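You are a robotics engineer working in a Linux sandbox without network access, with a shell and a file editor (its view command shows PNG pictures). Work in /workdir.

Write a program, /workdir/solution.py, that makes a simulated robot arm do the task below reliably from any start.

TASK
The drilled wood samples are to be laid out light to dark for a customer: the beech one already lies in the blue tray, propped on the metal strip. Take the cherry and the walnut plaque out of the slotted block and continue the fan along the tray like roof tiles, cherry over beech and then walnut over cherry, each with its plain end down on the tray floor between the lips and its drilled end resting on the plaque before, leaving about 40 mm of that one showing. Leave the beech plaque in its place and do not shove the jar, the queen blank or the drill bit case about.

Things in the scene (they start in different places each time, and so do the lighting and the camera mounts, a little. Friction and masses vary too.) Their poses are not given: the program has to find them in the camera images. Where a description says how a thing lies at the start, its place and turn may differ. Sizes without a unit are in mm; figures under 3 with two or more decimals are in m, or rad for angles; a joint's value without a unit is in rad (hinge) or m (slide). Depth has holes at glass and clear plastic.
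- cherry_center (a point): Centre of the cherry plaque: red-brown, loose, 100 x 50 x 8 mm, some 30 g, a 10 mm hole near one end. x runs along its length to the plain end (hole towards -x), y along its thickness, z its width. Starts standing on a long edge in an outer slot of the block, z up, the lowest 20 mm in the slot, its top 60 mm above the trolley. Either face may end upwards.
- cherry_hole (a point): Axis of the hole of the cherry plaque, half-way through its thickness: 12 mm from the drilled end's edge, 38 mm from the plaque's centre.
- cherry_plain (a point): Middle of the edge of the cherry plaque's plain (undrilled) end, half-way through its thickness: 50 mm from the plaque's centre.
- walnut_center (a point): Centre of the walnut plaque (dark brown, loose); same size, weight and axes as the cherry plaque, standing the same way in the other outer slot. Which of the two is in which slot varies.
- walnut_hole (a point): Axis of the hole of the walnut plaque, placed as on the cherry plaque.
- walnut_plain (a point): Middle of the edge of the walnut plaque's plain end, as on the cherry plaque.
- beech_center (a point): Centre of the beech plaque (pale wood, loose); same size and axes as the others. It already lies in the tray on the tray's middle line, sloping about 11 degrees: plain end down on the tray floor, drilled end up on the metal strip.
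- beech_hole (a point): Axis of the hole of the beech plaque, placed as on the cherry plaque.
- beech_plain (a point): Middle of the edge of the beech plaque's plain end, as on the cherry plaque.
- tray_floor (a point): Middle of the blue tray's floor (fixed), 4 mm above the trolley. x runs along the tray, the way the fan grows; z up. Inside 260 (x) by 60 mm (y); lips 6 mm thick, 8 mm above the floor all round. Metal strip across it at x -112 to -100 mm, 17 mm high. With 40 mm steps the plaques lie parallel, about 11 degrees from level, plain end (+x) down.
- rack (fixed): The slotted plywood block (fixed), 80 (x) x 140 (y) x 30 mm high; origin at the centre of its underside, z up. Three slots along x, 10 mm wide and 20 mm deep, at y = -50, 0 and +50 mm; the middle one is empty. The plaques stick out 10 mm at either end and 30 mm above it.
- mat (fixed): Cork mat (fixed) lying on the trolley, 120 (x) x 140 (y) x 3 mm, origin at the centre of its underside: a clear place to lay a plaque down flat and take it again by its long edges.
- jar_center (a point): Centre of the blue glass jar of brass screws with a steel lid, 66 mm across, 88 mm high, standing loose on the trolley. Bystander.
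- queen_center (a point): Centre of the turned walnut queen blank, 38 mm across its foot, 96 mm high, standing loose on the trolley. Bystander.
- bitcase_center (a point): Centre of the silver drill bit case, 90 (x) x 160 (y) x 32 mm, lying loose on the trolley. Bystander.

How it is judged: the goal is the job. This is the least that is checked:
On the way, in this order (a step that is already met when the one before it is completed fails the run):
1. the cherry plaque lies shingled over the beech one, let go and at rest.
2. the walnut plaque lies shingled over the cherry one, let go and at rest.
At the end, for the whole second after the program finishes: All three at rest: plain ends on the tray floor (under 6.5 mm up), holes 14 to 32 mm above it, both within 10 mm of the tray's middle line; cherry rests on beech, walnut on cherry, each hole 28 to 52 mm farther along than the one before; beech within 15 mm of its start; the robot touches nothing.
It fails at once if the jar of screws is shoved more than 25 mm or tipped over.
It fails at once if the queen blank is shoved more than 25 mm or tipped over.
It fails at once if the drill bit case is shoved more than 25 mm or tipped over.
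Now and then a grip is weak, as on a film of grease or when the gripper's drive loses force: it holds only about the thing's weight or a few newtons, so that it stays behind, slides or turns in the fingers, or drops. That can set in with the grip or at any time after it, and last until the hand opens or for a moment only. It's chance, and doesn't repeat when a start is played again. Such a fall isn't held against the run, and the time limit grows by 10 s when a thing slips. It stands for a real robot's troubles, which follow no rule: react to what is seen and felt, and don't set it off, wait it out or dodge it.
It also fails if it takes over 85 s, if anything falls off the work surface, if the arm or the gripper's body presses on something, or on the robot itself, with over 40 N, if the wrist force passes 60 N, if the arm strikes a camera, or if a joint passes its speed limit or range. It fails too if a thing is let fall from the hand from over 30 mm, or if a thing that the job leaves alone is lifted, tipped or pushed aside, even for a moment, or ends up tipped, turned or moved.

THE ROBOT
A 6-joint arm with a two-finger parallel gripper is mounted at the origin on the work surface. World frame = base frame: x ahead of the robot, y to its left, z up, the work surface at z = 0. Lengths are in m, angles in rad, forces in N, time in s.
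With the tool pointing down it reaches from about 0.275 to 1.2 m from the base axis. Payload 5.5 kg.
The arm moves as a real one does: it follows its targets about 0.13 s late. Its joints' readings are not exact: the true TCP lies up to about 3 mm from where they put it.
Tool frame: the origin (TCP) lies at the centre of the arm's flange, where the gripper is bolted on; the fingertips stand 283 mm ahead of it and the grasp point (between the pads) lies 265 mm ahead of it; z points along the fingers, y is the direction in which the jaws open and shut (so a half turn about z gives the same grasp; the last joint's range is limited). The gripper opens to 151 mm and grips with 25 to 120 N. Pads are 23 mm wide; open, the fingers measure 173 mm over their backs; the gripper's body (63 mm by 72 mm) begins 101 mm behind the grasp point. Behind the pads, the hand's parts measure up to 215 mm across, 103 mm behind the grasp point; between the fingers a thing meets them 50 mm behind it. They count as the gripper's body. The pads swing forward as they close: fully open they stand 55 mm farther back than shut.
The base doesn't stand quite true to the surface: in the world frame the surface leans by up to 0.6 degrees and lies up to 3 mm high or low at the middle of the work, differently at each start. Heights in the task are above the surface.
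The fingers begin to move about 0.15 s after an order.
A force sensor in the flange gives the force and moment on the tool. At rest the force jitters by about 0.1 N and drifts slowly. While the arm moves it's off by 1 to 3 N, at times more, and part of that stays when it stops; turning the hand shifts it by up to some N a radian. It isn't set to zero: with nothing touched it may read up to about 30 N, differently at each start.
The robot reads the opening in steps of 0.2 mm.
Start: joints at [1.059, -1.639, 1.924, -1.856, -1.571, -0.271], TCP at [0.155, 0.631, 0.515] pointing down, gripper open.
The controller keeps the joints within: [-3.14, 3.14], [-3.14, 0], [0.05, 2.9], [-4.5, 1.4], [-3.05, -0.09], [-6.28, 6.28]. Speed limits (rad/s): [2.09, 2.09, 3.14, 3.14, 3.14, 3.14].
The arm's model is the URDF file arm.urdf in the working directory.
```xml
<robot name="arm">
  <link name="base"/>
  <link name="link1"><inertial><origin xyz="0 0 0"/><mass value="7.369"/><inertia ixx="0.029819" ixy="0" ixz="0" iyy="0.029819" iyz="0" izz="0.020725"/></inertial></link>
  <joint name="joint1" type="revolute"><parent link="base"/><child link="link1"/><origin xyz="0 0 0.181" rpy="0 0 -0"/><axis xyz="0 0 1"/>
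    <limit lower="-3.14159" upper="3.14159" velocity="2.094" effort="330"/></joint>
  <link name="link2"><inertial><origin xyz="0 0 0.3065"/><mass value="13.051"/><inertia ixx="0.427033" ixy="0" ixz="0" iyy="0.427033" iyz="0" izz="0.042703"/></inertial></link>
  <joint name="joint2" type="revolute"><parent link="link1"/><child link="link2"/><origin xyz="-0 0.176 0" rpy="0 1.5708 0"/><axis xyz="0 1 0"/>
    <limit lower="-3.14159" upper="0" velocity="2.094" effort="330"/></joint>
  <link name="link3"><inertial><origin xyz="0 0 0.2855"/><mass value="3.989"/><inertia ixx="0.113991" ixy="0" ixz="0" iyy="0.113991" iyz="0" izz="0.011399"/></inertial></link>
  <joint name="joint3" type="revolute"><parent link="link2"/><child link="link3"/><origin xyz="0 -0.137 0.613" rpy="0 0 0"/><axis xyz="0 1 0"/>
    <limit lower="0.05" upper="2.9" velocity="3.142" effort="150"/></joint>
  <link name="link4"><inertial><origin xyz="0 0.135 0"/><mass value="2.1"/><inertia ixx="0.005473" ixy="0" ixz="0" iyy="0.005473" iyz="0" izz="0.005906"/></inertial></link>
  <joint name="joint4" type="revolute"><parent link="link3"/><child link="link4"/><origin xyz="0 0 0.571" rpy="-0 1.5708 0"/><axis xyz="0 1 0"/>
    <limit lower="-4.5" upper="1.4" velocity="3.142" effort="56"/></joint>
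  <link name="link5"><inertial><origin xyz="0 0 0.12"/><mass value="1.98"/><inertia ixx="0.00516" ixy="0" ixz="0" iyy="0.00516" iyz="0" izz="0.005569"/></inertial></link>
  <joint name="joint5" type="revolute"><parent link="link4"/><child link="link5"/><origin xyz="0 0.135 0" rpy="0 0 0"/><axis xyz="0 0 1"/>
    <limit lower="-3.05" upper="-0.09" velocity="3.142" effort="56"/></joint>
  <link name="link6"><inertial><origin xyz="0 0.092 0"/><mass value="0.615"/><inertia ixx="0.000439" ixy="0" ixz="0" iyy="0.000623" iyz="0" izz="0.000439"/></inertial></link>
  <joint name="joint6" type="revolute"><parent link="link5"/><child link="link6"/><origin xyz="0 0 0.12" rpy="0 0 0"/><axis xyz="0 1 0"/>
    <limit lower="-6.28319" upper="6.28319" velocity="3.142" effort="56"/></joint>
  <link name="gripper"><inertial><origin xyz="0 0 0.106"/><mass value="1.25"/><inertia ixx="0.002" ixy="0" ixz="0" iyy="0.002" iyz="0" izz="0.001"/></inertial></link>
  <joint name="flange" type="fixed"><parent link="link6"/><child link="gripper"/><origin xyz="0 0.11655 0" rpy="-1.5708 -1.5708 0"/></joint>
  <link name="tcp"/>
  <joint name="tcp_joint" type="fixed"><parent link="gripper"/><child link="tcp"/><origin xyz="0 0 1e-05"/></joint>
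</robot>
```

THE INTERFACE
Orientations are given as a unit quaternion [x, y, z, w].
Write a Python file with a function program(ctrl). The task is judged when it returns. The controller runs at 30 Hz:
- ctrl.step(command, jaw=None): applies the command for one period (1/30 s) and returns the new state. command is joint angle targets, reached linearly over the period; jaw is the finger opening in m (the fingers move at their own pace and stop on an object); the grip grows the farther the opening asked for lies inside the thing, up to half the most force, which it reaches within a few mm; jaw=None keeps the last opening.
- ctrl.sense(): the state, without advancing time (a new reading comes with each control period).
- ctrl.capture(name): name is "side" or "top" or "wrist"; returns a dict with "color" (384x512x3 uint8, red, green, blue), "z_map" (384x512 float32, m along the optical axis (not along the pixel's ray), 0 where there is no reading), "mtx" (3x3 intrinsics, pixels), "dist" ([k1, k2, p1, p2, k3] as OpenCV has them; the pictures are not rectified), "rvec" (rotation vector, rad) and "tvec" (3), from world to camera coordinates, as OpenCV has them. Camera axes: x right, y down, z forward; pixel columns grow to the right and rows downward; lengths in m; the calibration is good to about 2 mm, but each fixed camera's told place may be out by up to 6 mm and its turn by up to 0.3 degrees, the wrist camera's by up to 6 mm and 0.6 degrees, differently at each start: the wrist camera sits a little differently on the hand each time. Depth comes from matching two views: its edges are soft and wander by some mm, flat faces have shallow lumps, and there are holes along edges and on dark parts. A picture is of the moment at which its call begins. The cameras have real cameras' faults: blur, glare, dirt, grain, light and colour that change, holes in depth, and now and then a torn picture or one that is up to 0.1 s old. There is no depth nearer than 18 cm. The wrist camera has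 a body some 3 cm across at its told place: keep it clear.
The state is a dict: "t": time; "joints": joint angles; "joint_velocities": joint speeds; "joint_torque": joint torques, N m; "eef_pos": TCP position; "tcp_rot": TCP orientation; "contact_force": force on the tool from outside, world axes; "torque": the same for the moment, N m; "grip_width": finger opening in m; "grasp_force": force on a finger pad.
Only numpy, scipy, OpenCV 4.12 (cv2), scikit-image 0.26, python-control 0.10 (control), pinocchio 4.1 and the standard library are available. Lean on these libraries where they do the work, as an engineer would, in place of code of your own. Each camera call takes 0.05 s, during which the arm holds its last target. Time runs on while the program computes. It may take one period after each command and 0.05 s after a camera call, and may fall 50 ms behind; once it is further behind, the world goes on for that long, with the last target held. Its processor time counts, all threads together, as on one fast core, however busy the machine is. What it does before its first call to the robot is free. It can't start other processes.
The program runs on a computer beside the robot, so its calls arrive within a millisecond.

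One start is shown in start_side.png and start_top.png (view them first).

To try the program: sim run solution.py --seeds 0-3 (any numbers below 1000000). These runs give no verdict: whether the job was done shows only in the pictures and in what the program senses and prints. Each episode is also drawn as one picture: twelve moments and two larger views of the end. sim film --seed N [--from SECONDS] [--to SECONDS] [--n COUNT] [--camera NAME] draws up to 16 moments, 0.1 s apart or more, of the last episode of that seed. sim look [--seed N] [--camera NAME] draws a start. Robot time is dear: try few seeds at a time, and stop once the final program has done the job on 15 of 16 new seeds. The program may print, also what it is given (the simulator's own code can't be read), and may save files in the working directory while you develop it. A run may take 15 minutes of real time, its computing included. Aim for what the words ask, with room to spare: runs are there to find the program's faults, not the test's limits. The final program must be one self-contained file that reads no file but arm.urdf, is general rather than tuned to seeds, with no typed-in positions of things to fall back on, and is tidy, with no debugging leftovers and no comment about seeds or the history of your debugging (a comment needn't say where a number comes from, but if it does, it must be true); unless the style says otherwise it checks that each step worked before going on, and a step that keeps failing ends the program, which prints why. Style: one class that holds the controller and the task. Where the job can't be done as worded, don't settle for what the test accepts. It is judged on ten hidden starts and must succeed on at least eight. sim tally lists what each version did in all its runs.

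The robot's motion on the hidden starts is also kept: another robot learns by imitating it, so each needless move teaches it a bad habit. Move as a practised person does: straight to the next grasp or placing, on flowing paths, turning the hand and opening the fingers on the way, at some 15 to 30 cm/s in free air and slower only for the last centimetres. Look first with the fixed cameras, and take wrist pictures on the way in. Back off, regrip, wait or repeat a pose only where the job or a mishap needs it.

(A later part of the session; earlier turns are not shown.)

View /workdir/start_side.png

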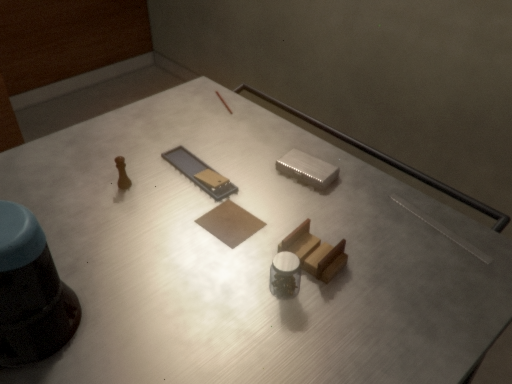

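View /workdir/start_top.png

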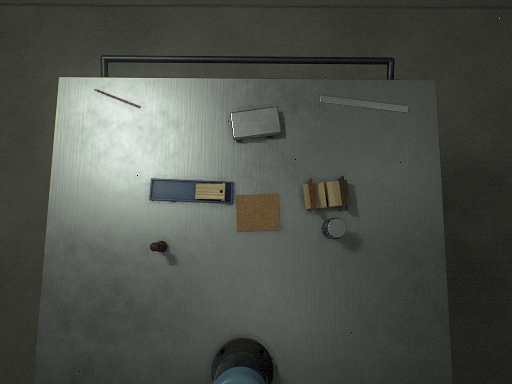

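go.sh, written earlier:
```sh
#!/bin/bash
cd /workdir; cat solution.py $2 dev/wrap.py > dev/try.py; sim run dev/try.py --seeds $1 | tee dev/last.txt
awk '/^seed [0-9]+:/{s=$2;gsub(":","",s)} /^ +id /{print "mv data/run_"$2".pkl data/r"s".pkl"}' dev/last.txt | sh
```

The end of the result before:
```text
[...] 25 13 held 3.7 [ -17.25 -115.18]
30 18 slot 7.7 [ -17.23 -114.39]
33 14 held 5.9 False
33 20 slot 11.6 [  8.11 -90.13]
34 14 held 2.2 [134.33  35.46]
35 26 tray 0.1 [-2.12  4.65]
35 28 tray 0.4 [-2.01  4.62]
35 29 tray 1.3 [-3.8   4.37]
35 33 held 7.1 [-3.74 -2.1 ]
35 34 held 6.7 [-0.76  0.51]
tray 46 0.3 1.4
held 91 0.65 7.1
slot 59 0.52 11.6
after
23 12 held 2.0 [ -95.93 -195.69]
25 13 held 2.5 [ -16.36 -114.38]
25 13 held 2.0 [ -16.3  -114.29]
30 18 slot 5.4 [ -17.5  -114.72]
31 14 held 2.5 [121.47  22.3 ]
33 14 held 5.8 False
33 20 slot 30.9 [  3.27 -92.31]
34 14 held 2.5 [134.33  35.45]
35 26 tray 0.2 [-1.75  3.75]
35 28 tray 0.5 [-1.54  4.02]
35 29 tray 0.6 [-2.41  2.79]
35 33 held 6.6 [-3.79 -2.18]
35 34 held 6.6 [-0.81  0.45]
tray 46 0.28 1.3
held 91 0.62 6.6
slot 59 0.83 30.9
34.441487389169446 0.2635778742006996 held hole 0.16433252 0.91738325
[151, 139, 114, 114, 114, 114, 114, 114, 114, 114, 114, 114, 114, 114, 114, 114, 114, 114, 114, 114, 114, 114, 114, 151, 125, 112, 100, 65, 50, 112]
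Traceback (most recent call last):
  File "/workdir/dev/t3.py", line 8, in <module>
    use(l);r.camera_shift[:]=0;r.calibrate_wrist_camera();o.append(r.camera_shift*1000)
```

```bash
cd /workdir; export OMP_NUM_THREADS=1 OPENBLAS_NUM_THREADS=1; cat > dev/t16.py <<'E'
from off import *
tr,sh,ev,fx=load(35);f=Fake(sh[0][1],{});r=Shingler(f)
k=26;e=[e for e in ev if e[0]==k];tray=e[0][2];p=e[1][2]
n,f.state,x=sh[k];f.shots[n]=[x];v=r.look(n);v.pose=e[1][1]
q=raised(tray,.004)@lying_plaque(.081,np.radians(10));T=[]
print(r.plaque_scores(v,q[None]));G=r.poses_around(q,.009);b=G[r.plaque_scores(v,G).argmax()];print(difference(b,q)*1000)
for P in (q,r.measure_plaque(v,G)):
    im=big(v,8);draw(r,v,im,P,PLAQUE,8)
    pt,nn,g,w=r.outline_gaps(v,P,PLAQUE,.006)
    for u,ww in zip(r.project(v,pt+nn*g[:,None])[0],w):cv2.circle(im,tuple(((u+.5)*8).astype(int)),int(2+6*ww),(0,0,255),2)
    T.append(im[1480:2250,1400:2750]);print(to_local(tray,to_world(P,grid([-.05,.05],[0],[0])))*1000)
cv2.imwrite('m.png',np.vstack(T))
E
python dev/t16.py
```

View /workdir/m.png

```text
[0.52]
[ 2.93  0.64  0.04  0.   -0.    0.  ]
[[-16.82  -0.06  25.3 ]
 [ 81.66  -0.06   7.94]]
[[-16.34  -1.71  23.72]
 [ 82.12   3.66   7.06]]
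```

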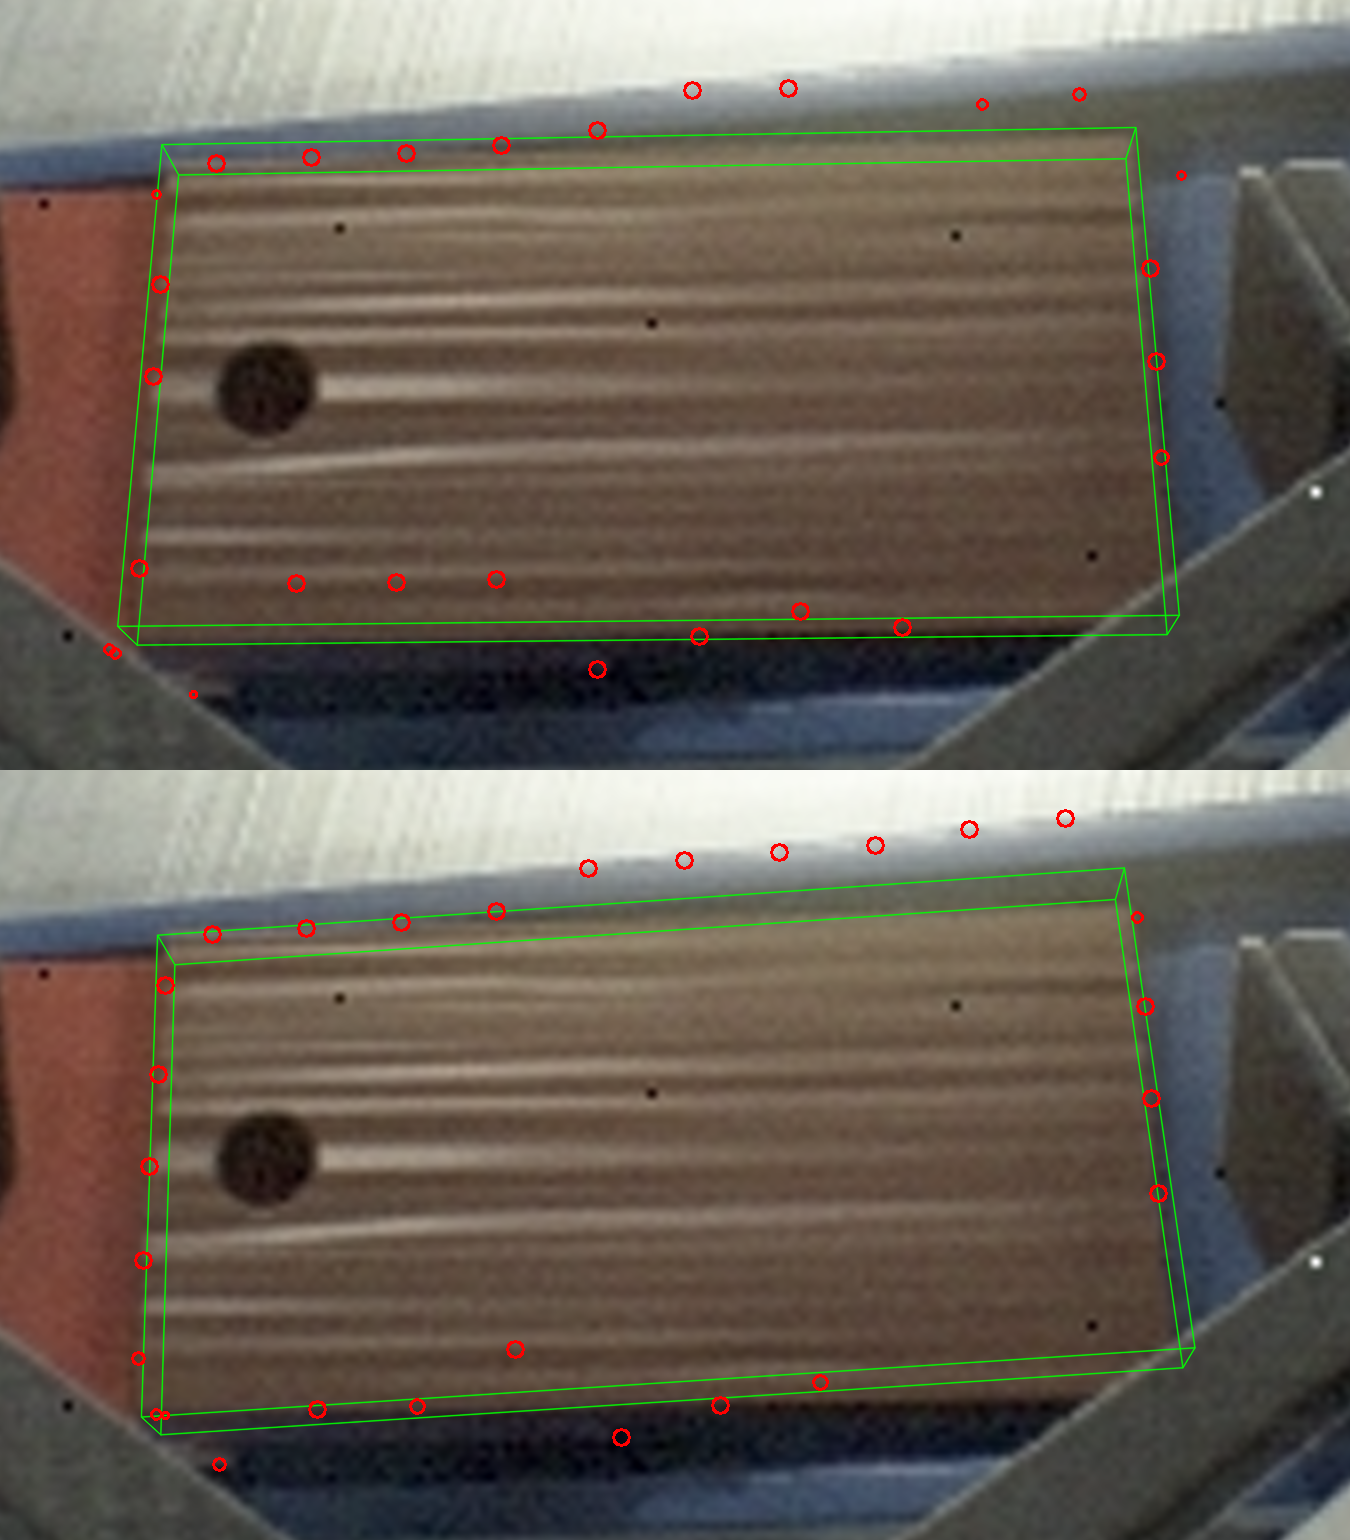

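```bash
cd /workdir; export OMP_NUM_THREADS=1 OPENBLAS_NUM_THREADS=1; PYTHONPATH=dev python - <<'E'
from ed import Ed
r=Ed()
r("""        # Elsewhere an edge counts as far as it has the box's own colour just inside it.
        rise[~falls] *= np.exp(-(unlike[~falls, :-6] / 0.8) ** 2)
""","""        # Elsewhere near edges count most, and those with the box's own colour just inside them.
        rise[~falls] *= np.exp(-(unlike[~falls, :-6] / 0.8) ** 2 - (offsets[3:-3] / (reach + 0.001)) ** 2)
""")
r.save()
E
python dev/t15.py | tail -9; python dev/t9.py | tail -1; python -m pyflakes solution.py 2>/dev/null; sed -n 1,70p solution.py; dev/go.sh 100-103 | grep -v " follow "
```

```text
34 14 held 2.3 [134.32  35.45]
35 26 tray 0.2 [-1.55  3.49]
35 28 tray 0.3 [-1.48  3.54]
35 29 tray 2.1 [-0.25  1.24]
35 33 held 6.6 [-3.78 -2.2 ]
35 34 held 6.5 [-0.82  0.45]
tray 46 0.29 2.1
held 91 0.71 10.3
slot 59 0.73 20.8
34.44461419179079 0.25119074736339625 held hole 0.16433252 0.91738325
"""Lay the cherry and the walnut plaque like roof tiles over the beech one.

A plaque is gripped by its two ends with the hand leaning to one side. Leaning the hand to the
other side on the way to the tray rolls the plaque flat, so it is laid down without a regrip.
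The fixed cameras map the scene; the wrist camera corrects each grasp and placing on the way in.
Poses are 4x4 matrices in the world frame, lengths are in m.
"""
import collections
import itertools
from types import SimpleNamespace

import cv2
import numpy as np
import pinocchio as pin
from scipy import interpolate, ndimage, optimize
from scipy.spatial.transform import Rotation

PERIOD = 1 / 30
MOST_TROUBLES = 8
X, Y, UP = np.eye(3)

# Things; the arrays are half sizes.
PLAQUE = np.array([0.050, 0.004, 0.025])
HOLE_X = -0.038
RACK = np.array([0.040, 0.070, 0.015])
SLOT_Y = 0.050
SLOT_FLOOR = 0.010
TRAY = np.array([0.136, 0.036, 0.006])
TRAY_FLOOR = 0.004
LIP = 0.006
STRIP_X = (-0.112, -0.100)
STRIP_HEIGHT = 0.017
CASE = np.array([0.045, 0.080, 0.016])
MAT = np.array([0.060, 0.070, 0.0015])
JAR = (0.033, 0.088)        # radius, height
QUEEN = (0.019, 0.096)
BEECH_SLOPE = np.radians(11)

# The job.
UNDER = {"cherry": "beech", "walnut": "cherry"}
STEP = 0.040
LAYING_SLOPE = np.radians(12.3)     # a little steep, so that the plain end is the lowest
RELEASE_GAP = 0.0008
FINGER_MARGIN = 0.0016
BYSTANDER_MARGIN = 0.006
WRIST_HEIGHT = 0.165        # keeps the joints' housings above the bystanders

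# The hand. Its poses have the tool's axes and their origin at PIVOT, between the pads.
PIVOT = 0.265
TIP_SHUT = 0.283
LINK = 0.080
FINGER = np.array([0.0115, 0.0055, 0.018])
SLACK = 0.010               # opening beyond a thing's width
SQUEEZE = 0.012             # opening asked for, inside a thing's width
GIVE = 0.0026               # by which the pads then close past that width
FIRM_GRIP = 25.0
MAX_TILT = np.radians(57)
POINTING_DOWN = np.diag([-1.0, 1.0, -1.0])

# Motion.
SPEED = 0.29
TURN_RATE = 1.4
END_ZONE = 0.055            # way from either end of a route in which things may be near
FIRST_LOOK, LOOK_SPACING, LAST_LOOK = 0.105, 0.024, 0.058    # way left to the goal
BUMP_FORCE = 14.0
TOUCH_FORCE = 6.0


def make_pose(position=(0, 0, 0), rotation=np.eye(3)):
    pose = np.eye(4)
seed 100: ran (22.97 s, 0.41 s of it while the program computed)
  peaks (forces smoothed over 0.04 s; joint_speed as a share of its limit): {'wrist_N': 7.16, 'joint_speed': 0.42}
  printed:
     4.12 aim [ 2.7  7.6 -1.4  0.3 -0.6 -0.8] False held None {'cherry': 0.62, 'walnut': 0.1}
     4.33 aim [ 2.6  7.8 -1.2  0.4 -0.8 -0.7] True held None {'cherry': 1.16, 'walnut': 0.1}
     8.60 aim [ 1.7 -1.4 -1.9 -1.   0.6 -0.8] False held [-0.6 -0.   0.3 -0.6 -0.2  0. ] 
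     8.82 aim [ 1.2 -1.2 -1.6 -1.   0.5 -0.7] True held [-0.5 -0.   0.5 -0.6 -0.1  0.1] 
    the cherry plaque lies on the beech one
       plain [23.7 -0.3  4.3] hole [-62.6  -1.7  21.3] under [-101.6    0.    20.7]
     13.38 aim [-1.5  1.8  2.   0.6 -0.6 -0.7] False held None {'cherry': 3.76, 'walnut': 0.89}
     13.60 aim [-1.5  1.6  2.2  0.3 -0.8 -0.8] True held None {'cherry': 3.76, 'walnut': 1.54}
     18.10 aim [ 1.4 -1.  -1.4 -0.6  0.6  0.6] False held [-0.6  0.   0.6 -1.1 -0.2  0.2] 
     18.32 aim [-0.2 -0.6 -1.1 -0.4  0.7 -0. ] True held [-0.6  0.   0.6 -0.9 -0.2  0.2] 
    the walnut plaque lies on the cherry one
       plain [62.7  2.9  3.6] hole [-23.2  -2.2  21.6] under [-62.6  -1.7  21.3]
    the plaques lie light to dark
     end 21.5 cam [ 5.2 -0.3  2.8] [0.  0.  0.5] map [ 2.1  7.  -3. ]
    id 569673
seed 101: ran (24.58 s, 0.42 s of it while the program computed)
  peaks (forces smoothed over 0.04 s; joint_speed as a share of its limit): {'wrist_N': 5.5, 'joint_speed': 0.41}
  printed:
     4.58 aim [-0.7  0.3 -0.5 -0.3 -1.1  0.4] False held None {'cherry': 0.85, 'walnut': 0.1}
     4.79 aim [-0.6  0.3 -0.6 -0.2 -1.2  0.5] True held None {'cherry': 1.59, 'walnut': 0.1}
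     9.69 aim [ 1.  -2.5 -2.9 -1.  -0.5 -0.6] False held [-0.5  0.   0.3 -0.4 -0.2 -0.1] 
     9.91 aim [ 0.2 -2.7 -3.1 -0.8 -0.7 -1. ] True held [-0.5  0.   0.  -0.2 -0.1 -0.3] 
    the cherry plaque lies on the beech one
       plain [24.1 -0.8  4.2] hole [-62.2  -1.4  21.2] under [-101.9   -0.    20.7]
     14.74 aim [-4.   3.3  2.   0.  -1.3  0.6] False held None {'cherry': 4.51, 'walnut': 0.9}
     14.96 aim [-4.   3.1  2.2 -0.4 -1.2  0.7] True held None {'cherry': 4.51, 'walnut': 1.64}
     19.73 aim [ 4.  -3.3 -2.6  0.3  0.3  0.1] False held [-0.7  0.   0.1 -0.1 -0.1  0.1] 
     19.94 aim [ 3.1 -3.  -1.9 -0.1 -0.2  0.1] True held [-0.9  0.  -0.2 -0.2  0.3  0. ] 
    the walnut plaque lies on the cherry one
       plain [63.1 -0.   3.7] hole [-23.1  -1.6  21.5] under [-62.2  -1.4  21.2]
    the plaques lie light to dark
     end 23.1 cam [ 4.2 -1.1  2.8] [0.1 0.  0.7] map [-0.6 -1.8 -3.5]
    id 366779
seed 102: ran (24.49 s, 0.36 s of it while the program computed)
  peaks (forces smoothed over 0.04 s; joint_speed as a share of its limit): {'wrist_N': 8.13, 'joint_speed': 0.38}
  printed:
     4.30 aim [-4.9 -6.5 -4.9  0.5 -0.9 -0.9] False held None {'cherry': 1.0, 'walnut': 0.1}
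     4.52 aim [-5.  -6.4 -4.8  0.8 -0.5 -0.9] True held None {'cherry': 1.89, 'walnut': 0.1}
     9.18 aim [ 1.8  2.7  1.2 -0.4  0.3 -0.5] False held [-0.9  0.   0.2 -0.7 -0.3 -0. ] 
     9.40 aim [ 1.1  3.2  1.4 -0.5  0.1 -0.7] True held [-0.9  0.   0.3 -0.6 -0.2 -0.1] 
    the cherry plaque lies on the beech one
       plain [26.3 -0.8  3.6] hole [-60.   -1.7  20.9] under [-99.9  -0.   20.7]
     14.43 aim [-1.7 -3.2 -2.7  0.3  0.7 -0.7] False held None {'cherry': 4.68, 'walnut': 0.91}
     14.65 aim [-1.5 -3.2 -1.2  0.3 -1.  -0.7] True held None {'cherry': 4.68, 'walnut': 1.8}
     19.62 aim [ 1.2  3.1  2.  -0.6  0.4 -0.4] False held [-0.6  0.  -0.  -0.4 -0.4 -0.5] 
     19.83 aim [ 1.2  3.3  2.3 -0.6  0.3  0. ] True held [-0.7  0.  -0.2 -0.2 -0.1 -0.5] 
    the walnut plaque lies on the cherry one
       plain [67.  -1.7  3.6] hole [-19.4  -2.6  20.5] under [-60.   -1.7  20.9]
    the plaques lie light to dark
     end 23.0 cam [-0.   0.3 -3.3] [0.1 0.1 0.2] map [-4.  -3.1 -3.1]
    id 449935
seed 103: ran (25.05 s, 0.42 s of it while the program computed)
  peaks (forces smoothed over 0.04 s; joint_speed as a share of its limit): {'wrist_N': 7.18, 'joint_speed': 0.38}
  printed:
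     4.68 aim [ -3.7 -11.7  -3.5   0.2  -1.   -0.9] False held None {'cherry': 0.69, 'walnut': 0.1}
     4.90 aim [ -3.5 -11.5  -3.5   0.1  -1.3  -0.9] True held None {'cherry': 1.3, 'walnut': 0.1}
     9.93 aim [ 4.3 -1.7 -1.2 -0.9 -0.4 -0.8] False held [-0.3  0.  -0.1 -0.4 -0.4  0. ] 
     10.15 aim [ 2.6 -2.3 -1.9 -0.5 -0.9 -1.2] True held [-0.4  0.  -0.1 -0.4 -0.   0. ] 
    the cherry plaque lies on the beech one
       plain [23.3  0.9  4.2] hole [-63.   -1.7  21.4] under [-102.1    0.    20.7]
     15.12 aim [ 0.5  2.9  1.1  0.1 -1.  -1.3] False held None {'cherry': 3.9, 'walnut': 0.83}
     15.33 aim [ 0.7  2.5  1.3  0.3 -1.4 -0.9] True held None {'cherry': 3.9, 'walnut': 1.49}
     20.23 aim [-1.  -2.  -0.9 -0.2  0.4 -0.2] False held [-0.6 -0.  -0.3 -0.2 -0.4 -0.3] 
     20.45 aim [-2.3 -2.2 -1.  -0.   0.3 -0.5] True held [-0.5 -0.  -0.1 -0.4 -0.1 -0.1] 
    the walnut plaque lies on the cherry one
       plain [63.3 -0.2  3.6] hole [-22.8  -1.1  21.7] under [-63.   -1.7  21.4]
    the plaques lie light to dark
     end 23.6 cam [ 4.5 -3.4  2.5] [0.1 0.1 0.4] map [ -1.5 -13.2  -4.7]
    id 379727
seed 100 drawn, picture: /workdir/pics/film_34_100.png
seed 101 drawn, picture: /workdir/pics/film_34_101.png
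seed 102 drawn, picture: /workdir/pics/film_34_102.png
seed 103 drawn, picture: /workdir/pics/film_34_103.png
4 run
```

```bash
cd /workdir; export OMP_NUM_THREADS=1 OPENBLAS_NUM_THREADS=1; python dev/t15.py | grep -E "^[0-9]+ [0-9]+ (held|slot)"; PYTHONPATH=dev python - <<'E'
from ed import Ed
r=Ed()
r('''                    print(f"the {name} plaque lies on the {UNDER[name]} one")
''','''                    print(f"the {name} plaque lies on the {UNDER[name]} one, leaving "
                          f"{1000 * self.showing(name):.0f} mm of it showing")
''')
r('''    def shingled(self, name):''','''    def showing(self, name):
        """How much farther along the tray a plaque lies than the one under it."""
        return self.in_tray(name, HOLE_X)[0] - self.in_tray(UNDER[name], HOLE_X)[0]

    def shingled(self, name):''')
r('''        step = hole[0] - self.in_tray(UNDER[name], HOLE_X)[0]
''','')
r("abs(step - STEP) < 0.010","abs(self.showing(name) - STEP) < 0.010")
r('''            progress = np.clip((distances - done[40]) / (done[180] - done[40]), 0, 1)
''','''            turn_begins, turn_ends = done[len(done) // 6], done[3 * len(done) // 4]
            progress = np.clip((distances - turn_begins) / (turn_ends - turn_begins), 0, 1)
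''')
r('''            self.command(self.solve_joints(hand @ make_pose(-UP * share * squeeze_swing(width)), self.joints))
''','''            self.move_hand(hand @ make_pose(-UP * share * squeeze_swing(width)))
''')
r('''            joints = self.solve_joints(nudged(pose, correction), self.joints)
            if joints is None:
                raise RuntimeError("the way leads out of the arm's reach")
            self.command(joints)
''','''            self.move_hand(nudged(pose, correction))
''')
r('''    def wait(self''','''    def move_hand(self, pose):
        joints = self.solve_joints(pose, self.joints)
        if joints is None:
            raise RuntimeError("the way leads out of the arm's reach")
        self.command(joints)

    def wait(self''')
r('''    grips = []
    for jaw_axis''','''    grips = []
    # By the ends or by the long edges; leans in degrees with their costs; offsets from the centre.
    for jaw_axis''')
r('''    def pick(self, name):
''','''    def pick(self, name):
        """Go to a plaque and grip it, in a way that also suits the tray if there is one."""
''')
r('''        if lined_up and self.jaw > grip.width:
''','''        if lined_up and self.jaw > grip.width:      # after a slip the hand may be on its way in already
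''')
r.save()
import ast,re
t=open('solution.py').read();m=ast.parse(t)
names=[x.id for n in m.body if isinstance(n,ast.Assign) for tg in n.targets for x in ast.walk(tg) if isinstance(x,ast.Name)]+[n.name for n in ast.walk(m) if isinstance(n,ast.FunctionDef)]
print('unused',[n for n in names if len(re.findall(r'\b'+n+r'\b',t))<2],max(map(len,t.splitlines())),len(t.splitlines()))
E
```

```text
23 12 held 2.2 [ -95.78 -195.56]
25 13 held 4.3 [ -16.71 -114.67]
30 18 slot 8.7 [ -17.53 -114.74]
31 8 held 10.3 False
33 14 held 5.9 False
33 20 slot 20.8 [  6.89 -92.08]
34 14 held 2.3 [134.32  35.45]
35 33 held 6.6 [-3.78 -2.2 ]
35 34 held 6.5 [-0.82  0.45]
unused ['program', '__init__'] 111 1310
```

```bash
cd /workdir; export OMP_NUM_THREADS=1 OPENBLAS_NUM_THREADS=1; grep -o "def [a-z_]*" solution.py | sort | uniq -d; cat > dev/t17.py <<'E'
from off import *
T=[];rng=np.random.default_rng(1)
for s,k in((31,8),(25,13)):
    tr,sh,ev,fx=load(s);f=Fake(sh[0][1],{});r=Shingler(f)
    e=[e for e in ev if e[0]==k][0];p=e[2]
    n,f.state,x=sh[k];f.shots[n]=[x];v=r.look(n);v.pose=e[1];im=big(v,6)
    for i in range(6):
        q=nudged(p,np.r_[rng.uniform(-.003,.003,3),rng.uniform(-.025,.025,3)]);G=r.poses_around(q,.009);b=G[r.plaque_scores(v,G).argmax()];q=r.measure_plaque(v,G)
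        print(s,to_local(p,b[:3,3])*1000,to_local(p,q[:3,3])*1000,r.plaque_scores(v,np.array([p,b,q])));draw(r,v,im,q,PLAQUE,6)
    z=cv2.applyColorMap(np.clip((v.depth-.18)/.15*255,0,255).astype(np.uint8),cv2.COLORMAP_TURBO);z[v.depth==0]=0;z=cv2.resize(z,None,fx=6,fy=6,interpolation=0);draw(r,v,z,p,PLAQUE,6,(255,255,255))
    T.append(np.hstack([a[1050:1750,1000:2100] for a in(im,z)]))
cv2.imwrite('m.png',np.vstack(T))
E
python dev/t17.py
```

View /workdir/m.png

```text
def aim
def redness
31 [-0.45 -0.48  3.78] [-0.27 -0.04 -0.39] [0.61 0.68 0.6 ]
31 [-0.97 -0.22  0.29] [-0.26 -0.01 -0.32] [0.61 0.7  0.6 ]
31 [ 1.62 -1.48  1.88] [ 5.49 -0.01 -0.25] [0.61 0.65 0.54]
31 [-1.5  -1.69  1.54] [-0.24 -0.06 -0.36] [0.61 0.62 0.6 ]
31 [-0.47 -1.26  3.17] [ 0.11 -0.07 -0.42] [0.61 0.63 0.58]
31 [3.42 0.81 0.76] [ 5.05 -0.01 -0.3 ] [0.61 0.6  0.54]
25 [0.35 0.69 5.66] [-0.23  0.07  1.83] [0.5  0.63 0.58]
25 [ 0.34 -1.42  5.1 ] [-0.11  0.03  1.81] [0.5  0.57 0.58]
25 [-1.86 -0.82  3.95] [-0.27  0.13  1.62] [0.5  0.66 0.49]
25 [ 0.72  0.95 -3.8 ] [-0.13  0.06  1.83] [0.5  0.59 0.58]
25 [-1.75  0.32 -2.01] [-0.01  0.1   1.15] [0.5  0.62 0.48]
25 [-1.73  0.99  7.76] [-0.86  0.06  1.69] [0.5  0.62 0.56]
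```

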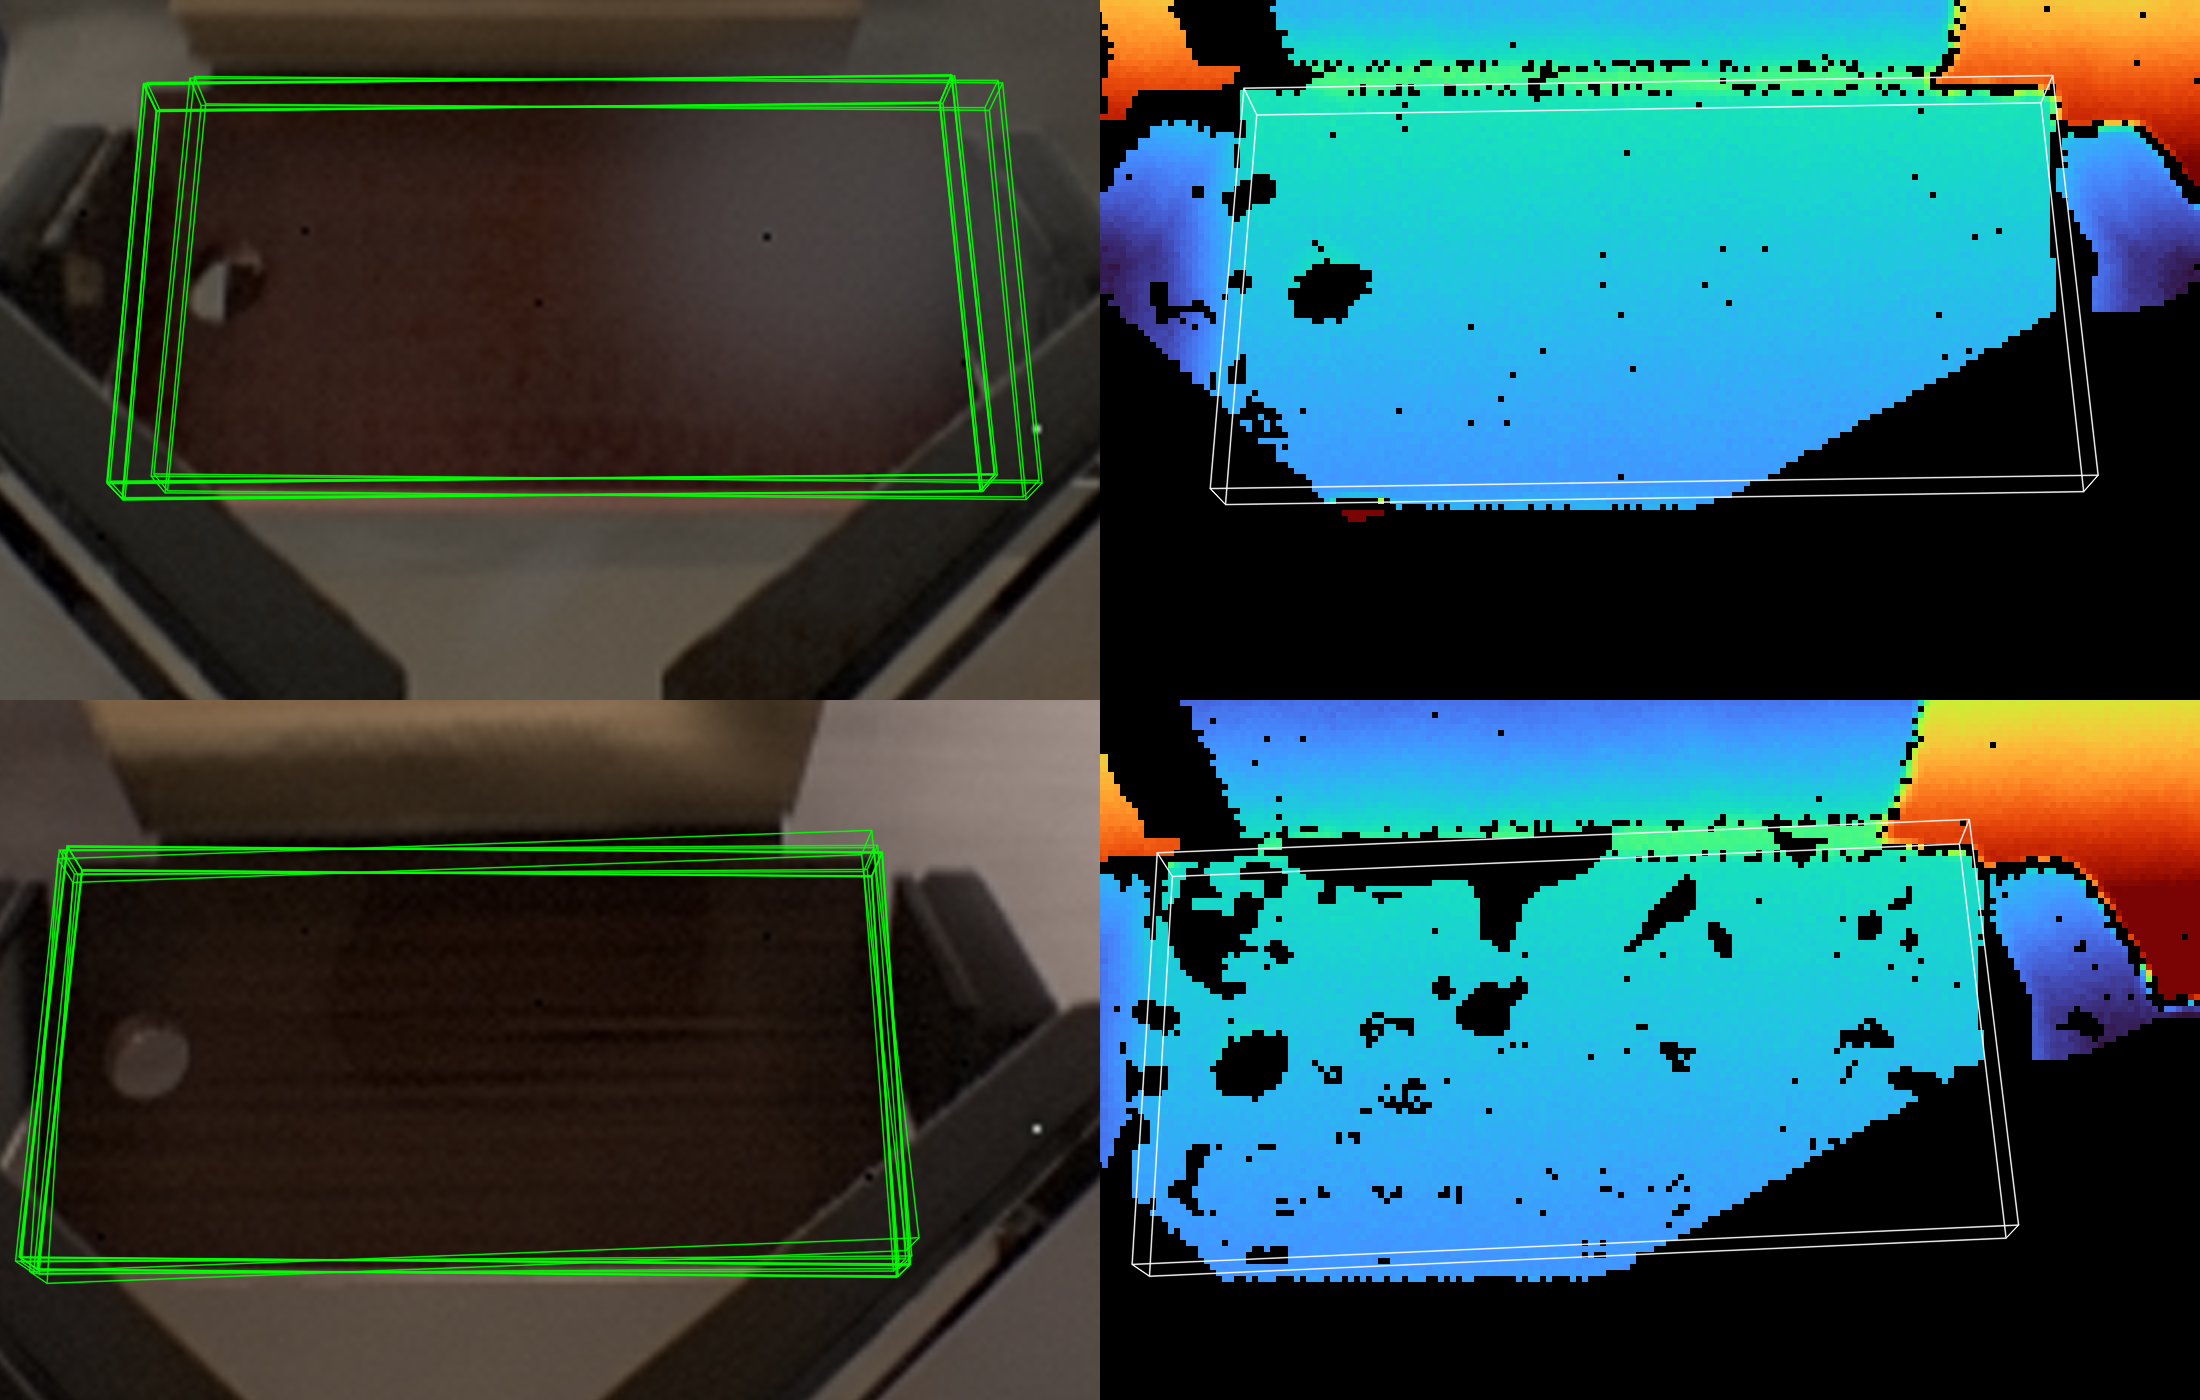

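```bash
cd /workdir; wc -l solution.py; sed -n 1,460p solution.py
```

```bash
cd /workdir; sed -n 460,900p solution.py
```

```bash
cd /workdir; sed -n 900,1320p solution.py
```

```text
1310 solution.py
"""Lay the cherry and the walnut plaque like roof tiles over the beech one.

A plaque is gripped by its two ends with the hand leaning to one side. Leaning the hand to the
other side on the way to the tray rolls the plaque flat, so it is laid down without a regrip.
The fixed cameras map the scene; the wrist camera corrects each grasp and placing on the way in.
Poses are 4x4 matrices in the world frame, lengths are in m.
"""
import collections
import itertools
from types import SimpleNamespace

import cv2
import numpy as np
import pinocchio as pin
from scipy import interpolate, ndimage, optimize
from scipy.spatial.transform import Rotation

PERIOD = 1 / 30
MOST_TROUBLES = 8
X, Y, UP = np.eye(3)

# Things; the arrays are half sizes.
PLAQUE = np.array([0.050, 0.004, 0.025])
HOLE_X = -0.038
RACK = np.array([0.040, 0.070, 0.015])
SLOT_Y = 0.050
SLOT_FLOOR = 0.010
TRAY = np.array([0.136, 0.036, 0.006])
TRAY_FLOOR = 0.004
LIP = 0.006
STRIP_X = (-0.112, -0.100)
STRIP_HEIGHT = 0.017
CASE = np.array([0.045, 0.080, 0.016])
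MAT = np.array([0.060, 0.070, 0.0015])
JAR = (0.033, 0.088)        # radius, height
QUEEN = (0.019, 0.096)
BEECH_SLOPE = np.radians(11)

# The job.
UNDER = {"cherry": "beech", "walnut": "cherry"}
STEP = 0.040
LAYING_SLOPE = np.radians(12.3)     # a little steep, so that the plain end is the lowest
RELEASE_GAP = 0.0008
FINGER_MARGIN = 0.0016
BYSTANDER_MARGIN = 0.006
WRIST_HEIGHT = 0.165        # keeps the joints' housings above the bystanders

# The hand. Its poses have the tool's axes and their origin at PIVOT, between the pads.
PIVOT = 0.265
TIP_SHUT = 0.283
LINK = 0.080
FINGER = np.array([0.0115, 0.0055, 0.018])
SLACK = 0.010               # opening beyond a thing's width
SQUEEZE = 0.012             # opening asked for, inside a thing's width
GIVE = 0.0026               # by which the pads then close past that width
FIRM_GRIP = 25.0
MAX_TILT = np.radians(57)
POINTING_DOWN = np.diag([-1.0, 1.0, -1.0])

# Motion.
SPEED = 0.29
TURN_RATE = 1.4
END_ZONE = 0.055            # way from either end of a route in which things may be near
FIRST_LOOK, LOOK_SPACING, LAST_LOOK = 0.105, 0.024, 0.058    # way left to the goal
BUMP_FORCE = 14.0
TOUCH_FORCE = 6.0


def make_pose(position=(0, 0, 0), rotation=np.eye(3)):
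    pose = np.eye(4)
    pose[:3, :3], pose[:3, 3] = rotation, position
    return pose


def turn(vector):
    return pin.exp3(np.asarray(vector, float))


def unit(vector):
    return vector / np.linalg.norm(vector, axis=-1, keepdims=True)


def to_world(pose, points):
    return points @ pose[:3, :3].T + pose[:3, 3]


def to_local(pose, points):
    return (points - pose[:3, 3]) @ pose[:3, :3]


def nudged(pose, change):
    """The pose moved by change[:3] and turned about its own origin by change[3:]."""
    return make_pose(pose[:3, 3] + change[:3], turn(change[3:]) @ pose[:3, :3])


def raised(pose, height):
    return make_pose(UP * height) @ pose


def difference(pose, other):
    """The change that nudges other into pose."""
    return np.r_[pose[:3, 3] - other[:3, 3], pin.log3(pose[:3, :3] @ other[:3, :3].T)]


def within(pose, other, distance, degrees):
    change = difference(pose, other)
    return np.linalg.norm(change[:3]) < distance and np.linalg.norm(change[3:]) < np.radians(degrees)


def grid(*axes):
    return np.stack(np.meshgrid(*axes, indexing="ij"), -1).reshape(-1, len(axes))


def box_distance(points, pose, half):
    excess = np.abs(to_local(pose, points)) - half
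    return np.linalg.norm(np.maximum(excess, 0), axis=-1) + np.minimum(excess.max(-1), 0)


def robust_solution(effect, wanted, weights, scale):
    """The small x for which effect @ x is near wanted, with little heed to misses over scale."""
    count = effect.shape[1]
    effect = np.vstack([effect * weights[:, None], 0.1 * np.eye(count)])
    wanted = np.r_[wanted * weights, np.zeros(count)] / scale
    return scale * optimize.least_squares(lambda x: effect @ x - wanted, np.zeros(count) + 1.0,
                                          lambda x: effect.copy(), loss="soft_l1", max_nfev=12).x


def tilt(pose):
    """Angle between the fingers and straight down."""
    return np.arccos(np.clip(-pose[2, 2], -1, 1))


def heading_change(start, goal, last_joint):
    """The turn about the vertical between two hand poses, and about where it leaves the last joint.

    It is the shorter turn unless that winds the joint up too far.
    """
    (x0, y0), (x1, y1) = (pose[:2] @ [0, 0, -PIVOT, 1] for pose in (start, goal))
    change = wrapped(np.arctan2(-goal[0, 1], goal[1, 1]) - np.arctan2(-start[0, 1], start[1, 1]))
    wound = last_joint + wrapped(np.arctan2(y1, x1) - np.arctan2(y0, x0)) - change
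    unwind = 2 * np.pi * np.sign(wound) * (abs(wound) > (4.4 if abs(change) > 0.7 else 5.7))
    return change + unwind, wound - unwind


def effort(poses, last_joint):
    """A cost for the way of the flange and the turns of the hand through a series of poses."""
    cost = 0
    for start, goal in itertools.pairwise(poses):
        change, last_joint = heading_change(start, goal, last_joint)
        cost += 0.7 * np.linalg.norm((goal - start)[:3] @ [0, 0, -PIVOT, 1]) + 0.15 * abs(change)
    return cost


def way_out(pose):
    """The direction half-way between straight up and backwards along the fingers."""
    return unit(UP - pose[:3, 2])


def hand_rotation(angles):
    return Rotation.from_euler("ZXY", angles).as_matrix() @ POINTING_DOWN


def hand_angles(pose):
    """Heading, slope of the jaw axis, and lean about the jaw axis."""
    return Rotation.from_matrix(pose[:3, :3] @ POINTING_DOWN).as_euler("ZXY")


def wrapped(angle):
    return (angle + np.pi) % (2 * np.pi) - np.pi


def linkage(opening):
    """How far the far ends of the finger links stand outwards and forwards of their hinges."""
    out = opening / 2 + 0.0006
    return np.array([out, np.sqrt(LINK ** 2 - out ** 2)])


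def tip_ahead(opening):
    """How far the fingertips stand ahead of the hand's origin."""
    return TIP_SHUT - LINK + linkage(opening)[1] - PIVOT


def squeeze_swing(width):
    """How far the pads carry a thing forwards as they squeeze it, and back as they let go."""
    return tip_ahead(width - GIVE) - tip_ahead(width)


def hand_outline(opening):
    """Points on the outside of fingers, links, body and camera, in the hand's frame."""
    swing = linkage(opening)
    inner, outer = np.array([0.0127, 0.1595 - PIVOT]), np.array([0.024, 0.137 - PIVOT])
    tip = tip_ahead(opening)
    root = np.array([opening / 2 + FINGER[1], tip - 2 * FINGER[2]])
    parts = [grid(np.linspace(-FINGER[0], FINGER[0], 4), opening / 2 + np.array([0, 2 * FINGER[1]]),
                  tip - np.array([0, 0.008, 0.02, 0.036])),
             grid([-0.032, 0, 0.032], [0.012, 0.036], np.linspace(-PIVOT, -0.101, 7))]
    angles = np.linspace(0, 2 * np.pi, 6, endpoint=False)
    ring = np.c_[np.cos(angles), np.sin(angles)]
    for start, end, radius, side in ((outer, outer + swing, 0.009, 0.022),
                                     (inner, inner + swing, 0.006, 0.015),
                                     (root, outer + swing, 0.008, 0.011)):
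        rim = (np.linspace(start, end, 5)[1:, None] + radius * ring).reshape(-1, 2)
        parts += [np.c_[np.full(len(rim), x), rim] for x in (-side, side)]
    parts.append(grid([0.070, 0.110], [0.022], np.array([0.040, 0.080]) - PIVOT))
    points = np.vstack(parts)
    return np.vstack([points, points * [1, -1, 1]])


def rack_relief(x, y):
    """Height of the block with both plaques in it, in its own frame."""
    block = (abs(x) < RACK[0]) & (abs(y) < RACK[1])
    plaques = (abs(x) < PLAQUE[0]) & (abs(abs(y) - SLOT_Y) < PLAQUE[1] + 0.001)
    return np.select([plaques, block & (abs(y) < 0.005), block],
                     [SLOT_FLOOR + 2 * PLAQUE[2], SLOT_FLOOR, 2 * RACK[2]])


def bare_tray_relief(x, y):
    """Height of the tray with its strip, in its own frame."""
    floor = (abs(x) < TRAY[0] - LIP) & (abs(y) < TRAY[1] - LIP)
    return np.select([floor & (x > STRIP_X[0]) & (x < STRIP_X[1]), floor,
                      (abs(x) < TRAY[0]) & (abs(y) < TRAY[1])],
                     [TRAY_FLOOR + STRIP_HEIGHT, TRAY_FLOOR, 2 * TRAY[2]])


def tray_relief(x, y):
    """Height of the tray with the beech plaque in it."""
    beech = (x > STRIP_X[0]) & (x < STRIP_X[0] + 2 * PLAQUE[0]) & (abs(y) < PLAQUE[2])
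    face = TRAY_FLOOR + STRIP_HEIGHT + 2 * PLAQUE[1] - (x - STRIP_X[1]) * np.tan(BEECH_SLOPE)
    return np.where(beech, face, bare_tray_relief(x, y))


def case_relief(x, y):
    return 2 * CASE[2] * ((abs(x) < CASE[0]) & (abs(y) < CASE[1]))


def mat_outline(x, y):
    return 1.0 * ((abs(x) < MAT[0]) & (abs(y) < MAT[1]))


def lying_plaque(plain_x, slope):
    """Pose over a floor at z = 0 of a plaque whose plain end touches it at plain_x."""
    rotation = turn(Y * slope) @ turn(X * np.pi / 2)
    return make_pose(X * plain_x - rotation @ [PLAQUE[0], -PLAQUE[1], 0], rotation)


def possible_grips():
    """Hand poses in the frame of a plaque whose +y face is to end up, each with a cost.

    The pads' lowest corner reaches to about the plaque's underside, so that the fingers stay clear
    of whatever the plaque is laid on.
    """
    grips = []
    # By the ends or by the long edges; leans in degrees with their costs; offsets from the centre.
    for jaw_axis, across, width, leans, offsets in (
            (X, UP, 2 * PLAQUE[0], {0: 0, 45: 0, 35: 0.1, 52: 0.1, 20: 0.1}, (0, 0.012, -0.012)),
            (UP, X, 2 * PLAQUE[2], {0: 0.7, 20: 0.8, 35: 0.8}, (0, -0.015, -0.028))):
        for degrees, flip, offset, (beyond, shallow) in itertools.product(
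                sorted({*leans, *np.negative(list(leans))}), (1, -1), offsets,
                ((0.0005, 0.0), (-0.0027, 0.6), (-0.004, 1.5))):
            lean = np.radians(degrees)
            ahead = -(np.cos(lean) * Y + np.sin(lean) * across)
            corner = FINGER[0] * np.sin(lean)
            tip = across * (offset - corner) + Y * (abs(corner) - PLAQUE[1] - beyond)
            rotation = np.c_[np.cross(flip * jaw_axis, ahead), flip * jaw_axis, ahead]
            grips.append(SimpleNamespace(pose=make_pose(tip - ahead * tip_ahead(width), rotation),
                                         width=width, cost=leans[abs(degrees)] + shallow + 20 * abs(offset)))
    return grips


GRIPS = possible_grips()
FACE_OVER = make_pose(rotation=turn(X * np.pi))
END_OVER = make_pose(rotation=turn(Y * np.pi))
PLAQUE_OUTLINE = grid(np.linspace(-1, 1, 7), [-1, 1], [-1, 0, 1]) * PLAQUE


class Shingler:
    """Holds the controller, what is known of the scene, and the steps of the job."""

    def __init__(self, ctrl):
        cv2.setNumThreads(1)
        self.ctrl = ctrl
        self.model = pin.buildModelFromUrdf("arm.urdf")
        self.data = self.model.createData()
        self.tcp = self.model.getFrameId("tcp")
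        self.state = ctrl.sense()
        self.joints = np.array(self.state["joints"], float)
        self.joint_step = np.zeros(6)
        self.home = self.hand_pose(self.joints)
        self.jaw = self.state["grip_width"]
        self.rays = {}
        self.camera_mount = None            # the hand's pose in the wrist camera's frame, as told
        self.camera_shift = np.zeros(3)     # error of the wrist camera's place, hand axes
        self.camera_shifts = []             # its single estimates
        self.top_pose = None                # the top camera's pose in its map
        self.map_shift = np.zeros(3)        # from the top camera's map to the arm's frame
        self.fixed = {}                     # poses of rack, tray, mat and bit case, on the surface
        self.posts = []                     # foot, radius and height of the jar and the queen
        self.plaques = {}                   # last known pose of each
        self.hole_votes = {}                # evidence that the hole is at that pose's -x end
        self.wood_votes = 0.0               # evidence that cherry and walnut are named rightly
        self.untouched = set(UNDER)         # plaques that stand where the map has them
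        self.lost = set()                   # plaques that are not at their last known pose
        self.held = None                    # name, grip width and pose in the hand
        self.unchecked = None               # a plaque let go and not yet looked at

    # ---------------------------------------------------------------- arm

    def hand_pose(self, joints):
        pin.framesForwardKinematics(self.model, self.data, joints)
        return self.data.oMf[self.tcp].homogeneous @ make_pose(UP * PIVOT)

    def solve_joints(self, pose, joints):
        """Inverse kinematics from nearby joints; None if the pose is out of reach."""
        flange = pose @ make_pose(-UP * PIVOT)
        for _ in range(40):
            pin.framesForwardKinematics(self.model, self.data, joints)
            error = difference(flange, self.data.oMf[self.tcp].homogeneous)
            if np.linalg.norm(error) < 1e-5:
                inside = np.minimum(joints - self.model.lowerPositionLimit,
                                    self.model.upperPositionLimit - joints)
                return joints if inside.min() > 0.08 else None
            jacobian = pin.computeFrameJacobian(self.model, self.data, joints, self.tcp,
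                                                pin.LOCAL_WORLD_ALIGNED)
            change = np.linalg.solve(jacobian.T @ jacobian + 1e-6 * np.eye(6), jacobian.T @ error)
            joints = joints + change / max(1, np.abs(change).max() / 0.4)
        return None

    def command(self, joints):
        change = joints - self.joints
        change /= max(1, np.max(np.abs(change) / (0.8 * PERIOD * self.model.velocityLimit)))
        self.joints, self.joint_step = self.joints + change, change
        self.state = self.ctrl.step(self.joints, self.jaw)

    def move_hand(self, pose):
        joints = self.solve_joints(pose, self.joints)
        if joints is None:
            raise RuntimeError("the way leads out of the arm's reach")
        self.command(joints)

    def wait(self, seconds, until=lambda: False):
        for _ in range(round(seconds / PERIOD)):
            self.command(self.joints)
            if until():
                return True
        return False

    def brake(self):
        while np.abs(self.joint_step).max() > 3e-4:
            self.command(self.joints + 0.65 * self.joint_step)
        self.settle()

    def settle(self):
        self.wait(0.5, lambda: np.abs(self.state["joints"] - self.joints).max() < 6e-4)

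    def gripping(self):
        return -0.7 * SQUEEZE < self.state["grip_width"] - self.held.width < 0.003

    # ---------------------------------------------------------------- cameras

    def look(self, camera="wrist"):
        state = self.ctrl.sense()
        shot = self.ctrl.capture(camera)
        depth = shot["z_map"]
        if camera not in self.rays:
            pixels = grid(np.arange(depth.shape[0]), np.arange(depth.shape[1]))[:, ::-1]
            flat = cv2.undistortPoints(pixels.astype(np.float32)[:, None], shot["mtx"], shot["dist"])
            self.rays[camera] = np.dstack([flat.reshape(*depth.shape, 2), np.ones_like(depth)])
        pose = np.linalg.inv(make_pose(np.ravel(shot["tvec"]), turn(np.ravel(shot["rvec"]))))
        hand = self.hand_pose(np.array(state["joints"], float))
        if camera == "wrist":
            # A picture may be older than the joint readings, so the hand's pose is taken from it.
            if self.camera_mount is None:
                self.camera_mount = np.linalg.inv(pose) @ hand
            hand = pose @ self.camera_mount
            pose[:3, 3] += hand[:3, :3] @ self.camera_shift
        return SimpleNamespace(color=shot["color"], depth=depth, rays=self.rays[camera], pose=pose,
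                               matrix=np.asarray(shot["mtx"]), lens=np.ravel(shot["dist"]),
                               hand=hand, opening=state["grip_width"])

    @staticmethod
    def project(view, points):
        """Pixels and depths of points; unlike cv2.projectPoints it spends no time on Jacobians."""
        x, y, z = np.moveaxis(to_local(view.pose, points), -1, 0)
        x, y = np.clip(x / z, -1.2, 1.2), np.clip(y / z, -1.2, 1.2)
        k1, k2, p1, p2, k3 = view.lens
        r2 = x * x + y * y
        gain = 1 + r2 * (k1 + r2 * (k2 + r2 * k3)) + 2 * (p1 * y + p2 * x)
        bent = np.stack([x * gain + p2 * r2, y * gain + p1 * r2], -1)
        return bent * view.matrix.diagonal()[:2] + view.matrix[:2, 2], z

    @staticmethod
    def sample(image, pixels, method=cv2.INTER_NEAREST):
        """Values of an image at an array of pixels, 0 outside it."""
        table = pixels.astype(np.float32).reshape(-1, pixels.shape[-2], 2)
        values = cv2.remap(image, table, None, method)
        return values.reshape(pixels.shape[:-1] + image.shape[2:]).astype(np.float32)

    def cloud(self, view, pose=None, half=None, stride=1):
        """Measured points: all of them, or those inside a box."""
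        window = np.s_[::stride, ::stride]
        if pose is not None:
            corners, _ = self.project(view, to_world(pose, grid(*[[-1, 1]] * 3) * half))
            (left, top), (right, bottom) = np.maximum([corners.min(0), corners.max(0)], 0).astype(int)
            window = np.s_[top:bottom:stride, left:right:stride]
        depth = view.depth[window]
        points = to_world(view.pose, view.rays[window][depth > 0] * depth[depth > 0, None])
        if pose is not None:
            points = points[np.all(np.abs(to_local(pose, points)) < half, 1)]
        return points

    # ---------------------------------------------------------------- the map

    def survey(self):
        """Find everything with the fixed cameras."""
        tops = [self.look("top"), self.look("top")]
        side = self.look("side")
        top = tops[0]
        readings = np.sum([view.depth > 0 for view in tops], 0)
        top.depth = ((top.depth + tops[1].depth) / np.maximum(readings, 1)).astype(np.float32)
        self.top_pose = top.pose = self.levelled(top)
        points = self.cloud(top)
        reach = np.hypot(points[:, 0], points[:, 1])
        points = points[(np.abs(points[:, 2] - 0.05) < 0.065) & (reach > 0.25) & (reach < 1.2)]

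        cell, corner = 0.005, points[:, :2].min(0)
        index = np.round((points[:, :2] - corner) / cell).astype(int)
        shape = index.max(0) + 1
        flat = np.ravel_multi_index(index.T, shape)
        counts = np.maximum(np.bincount(flat, minlength=shape.prod()), 1)

        def raster(values):
            return (np.bincount(flat, values, shape.prod()) / counts).reshape(shape).astype(np.float32)

        heights = raster(points[:, 2])
        for name, relief, half in (("rack", rack_relief, RACK), ("case", case_relief, CASE),
                                   ("tray", tray_relief, TRAY)):
            guess = self.match(heights, corner, cell, relief, half, 2 if name == "tray" else 1)
            if guess is None:
                raise RuntimeError(f"the top camera does not show the {name}")
            pose = self.fit_relief(points, guess, relief, half, 0.003)
            yaw = np.arctan2(pose[1, 0], pose[0, 0])
            self.fixed[name] = make_pose(pose[:3, 3] * [1, 1, 0], turn(UP * yaw))
            points_on_it = np.all(np.abs(to_local(guess, points)[:, :2]) < half[:2] + 0.012, 1)
            heights[tuple(index[points_on_it & (points[:, 2] < 0.07)].T)] = 0

        self.posts = []
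        blobs, count = ndimage.label(ndimage.binary_dilation(heights > 0.055))
        for blob in range(1, count + 1):
            crown = points[(blobs[tuple(index.T)] == blob) & (points[:, 2] > 0.065)]
            if len(crown) > 3:
                foot, radius = cv2.minEnclosingCircle(crown[:, :2].astype(np.float32))
                self.posts.append((np.r_[foot, 0], *(JAR if radius > 0.024 else QUEEN)))

        if len(self.posts) < 2:
            raise RuntimeError("the top camera does not show both the jar and the queen blank")

        red, _, blue = self.tint(top, points)
        cork = raster((red - blue > 0.12) & (points[:, 2] < 0.009))
        mat = self.match(cork, corner, cell, mat_outline, MAT, 1)
        if mat is not None:
```

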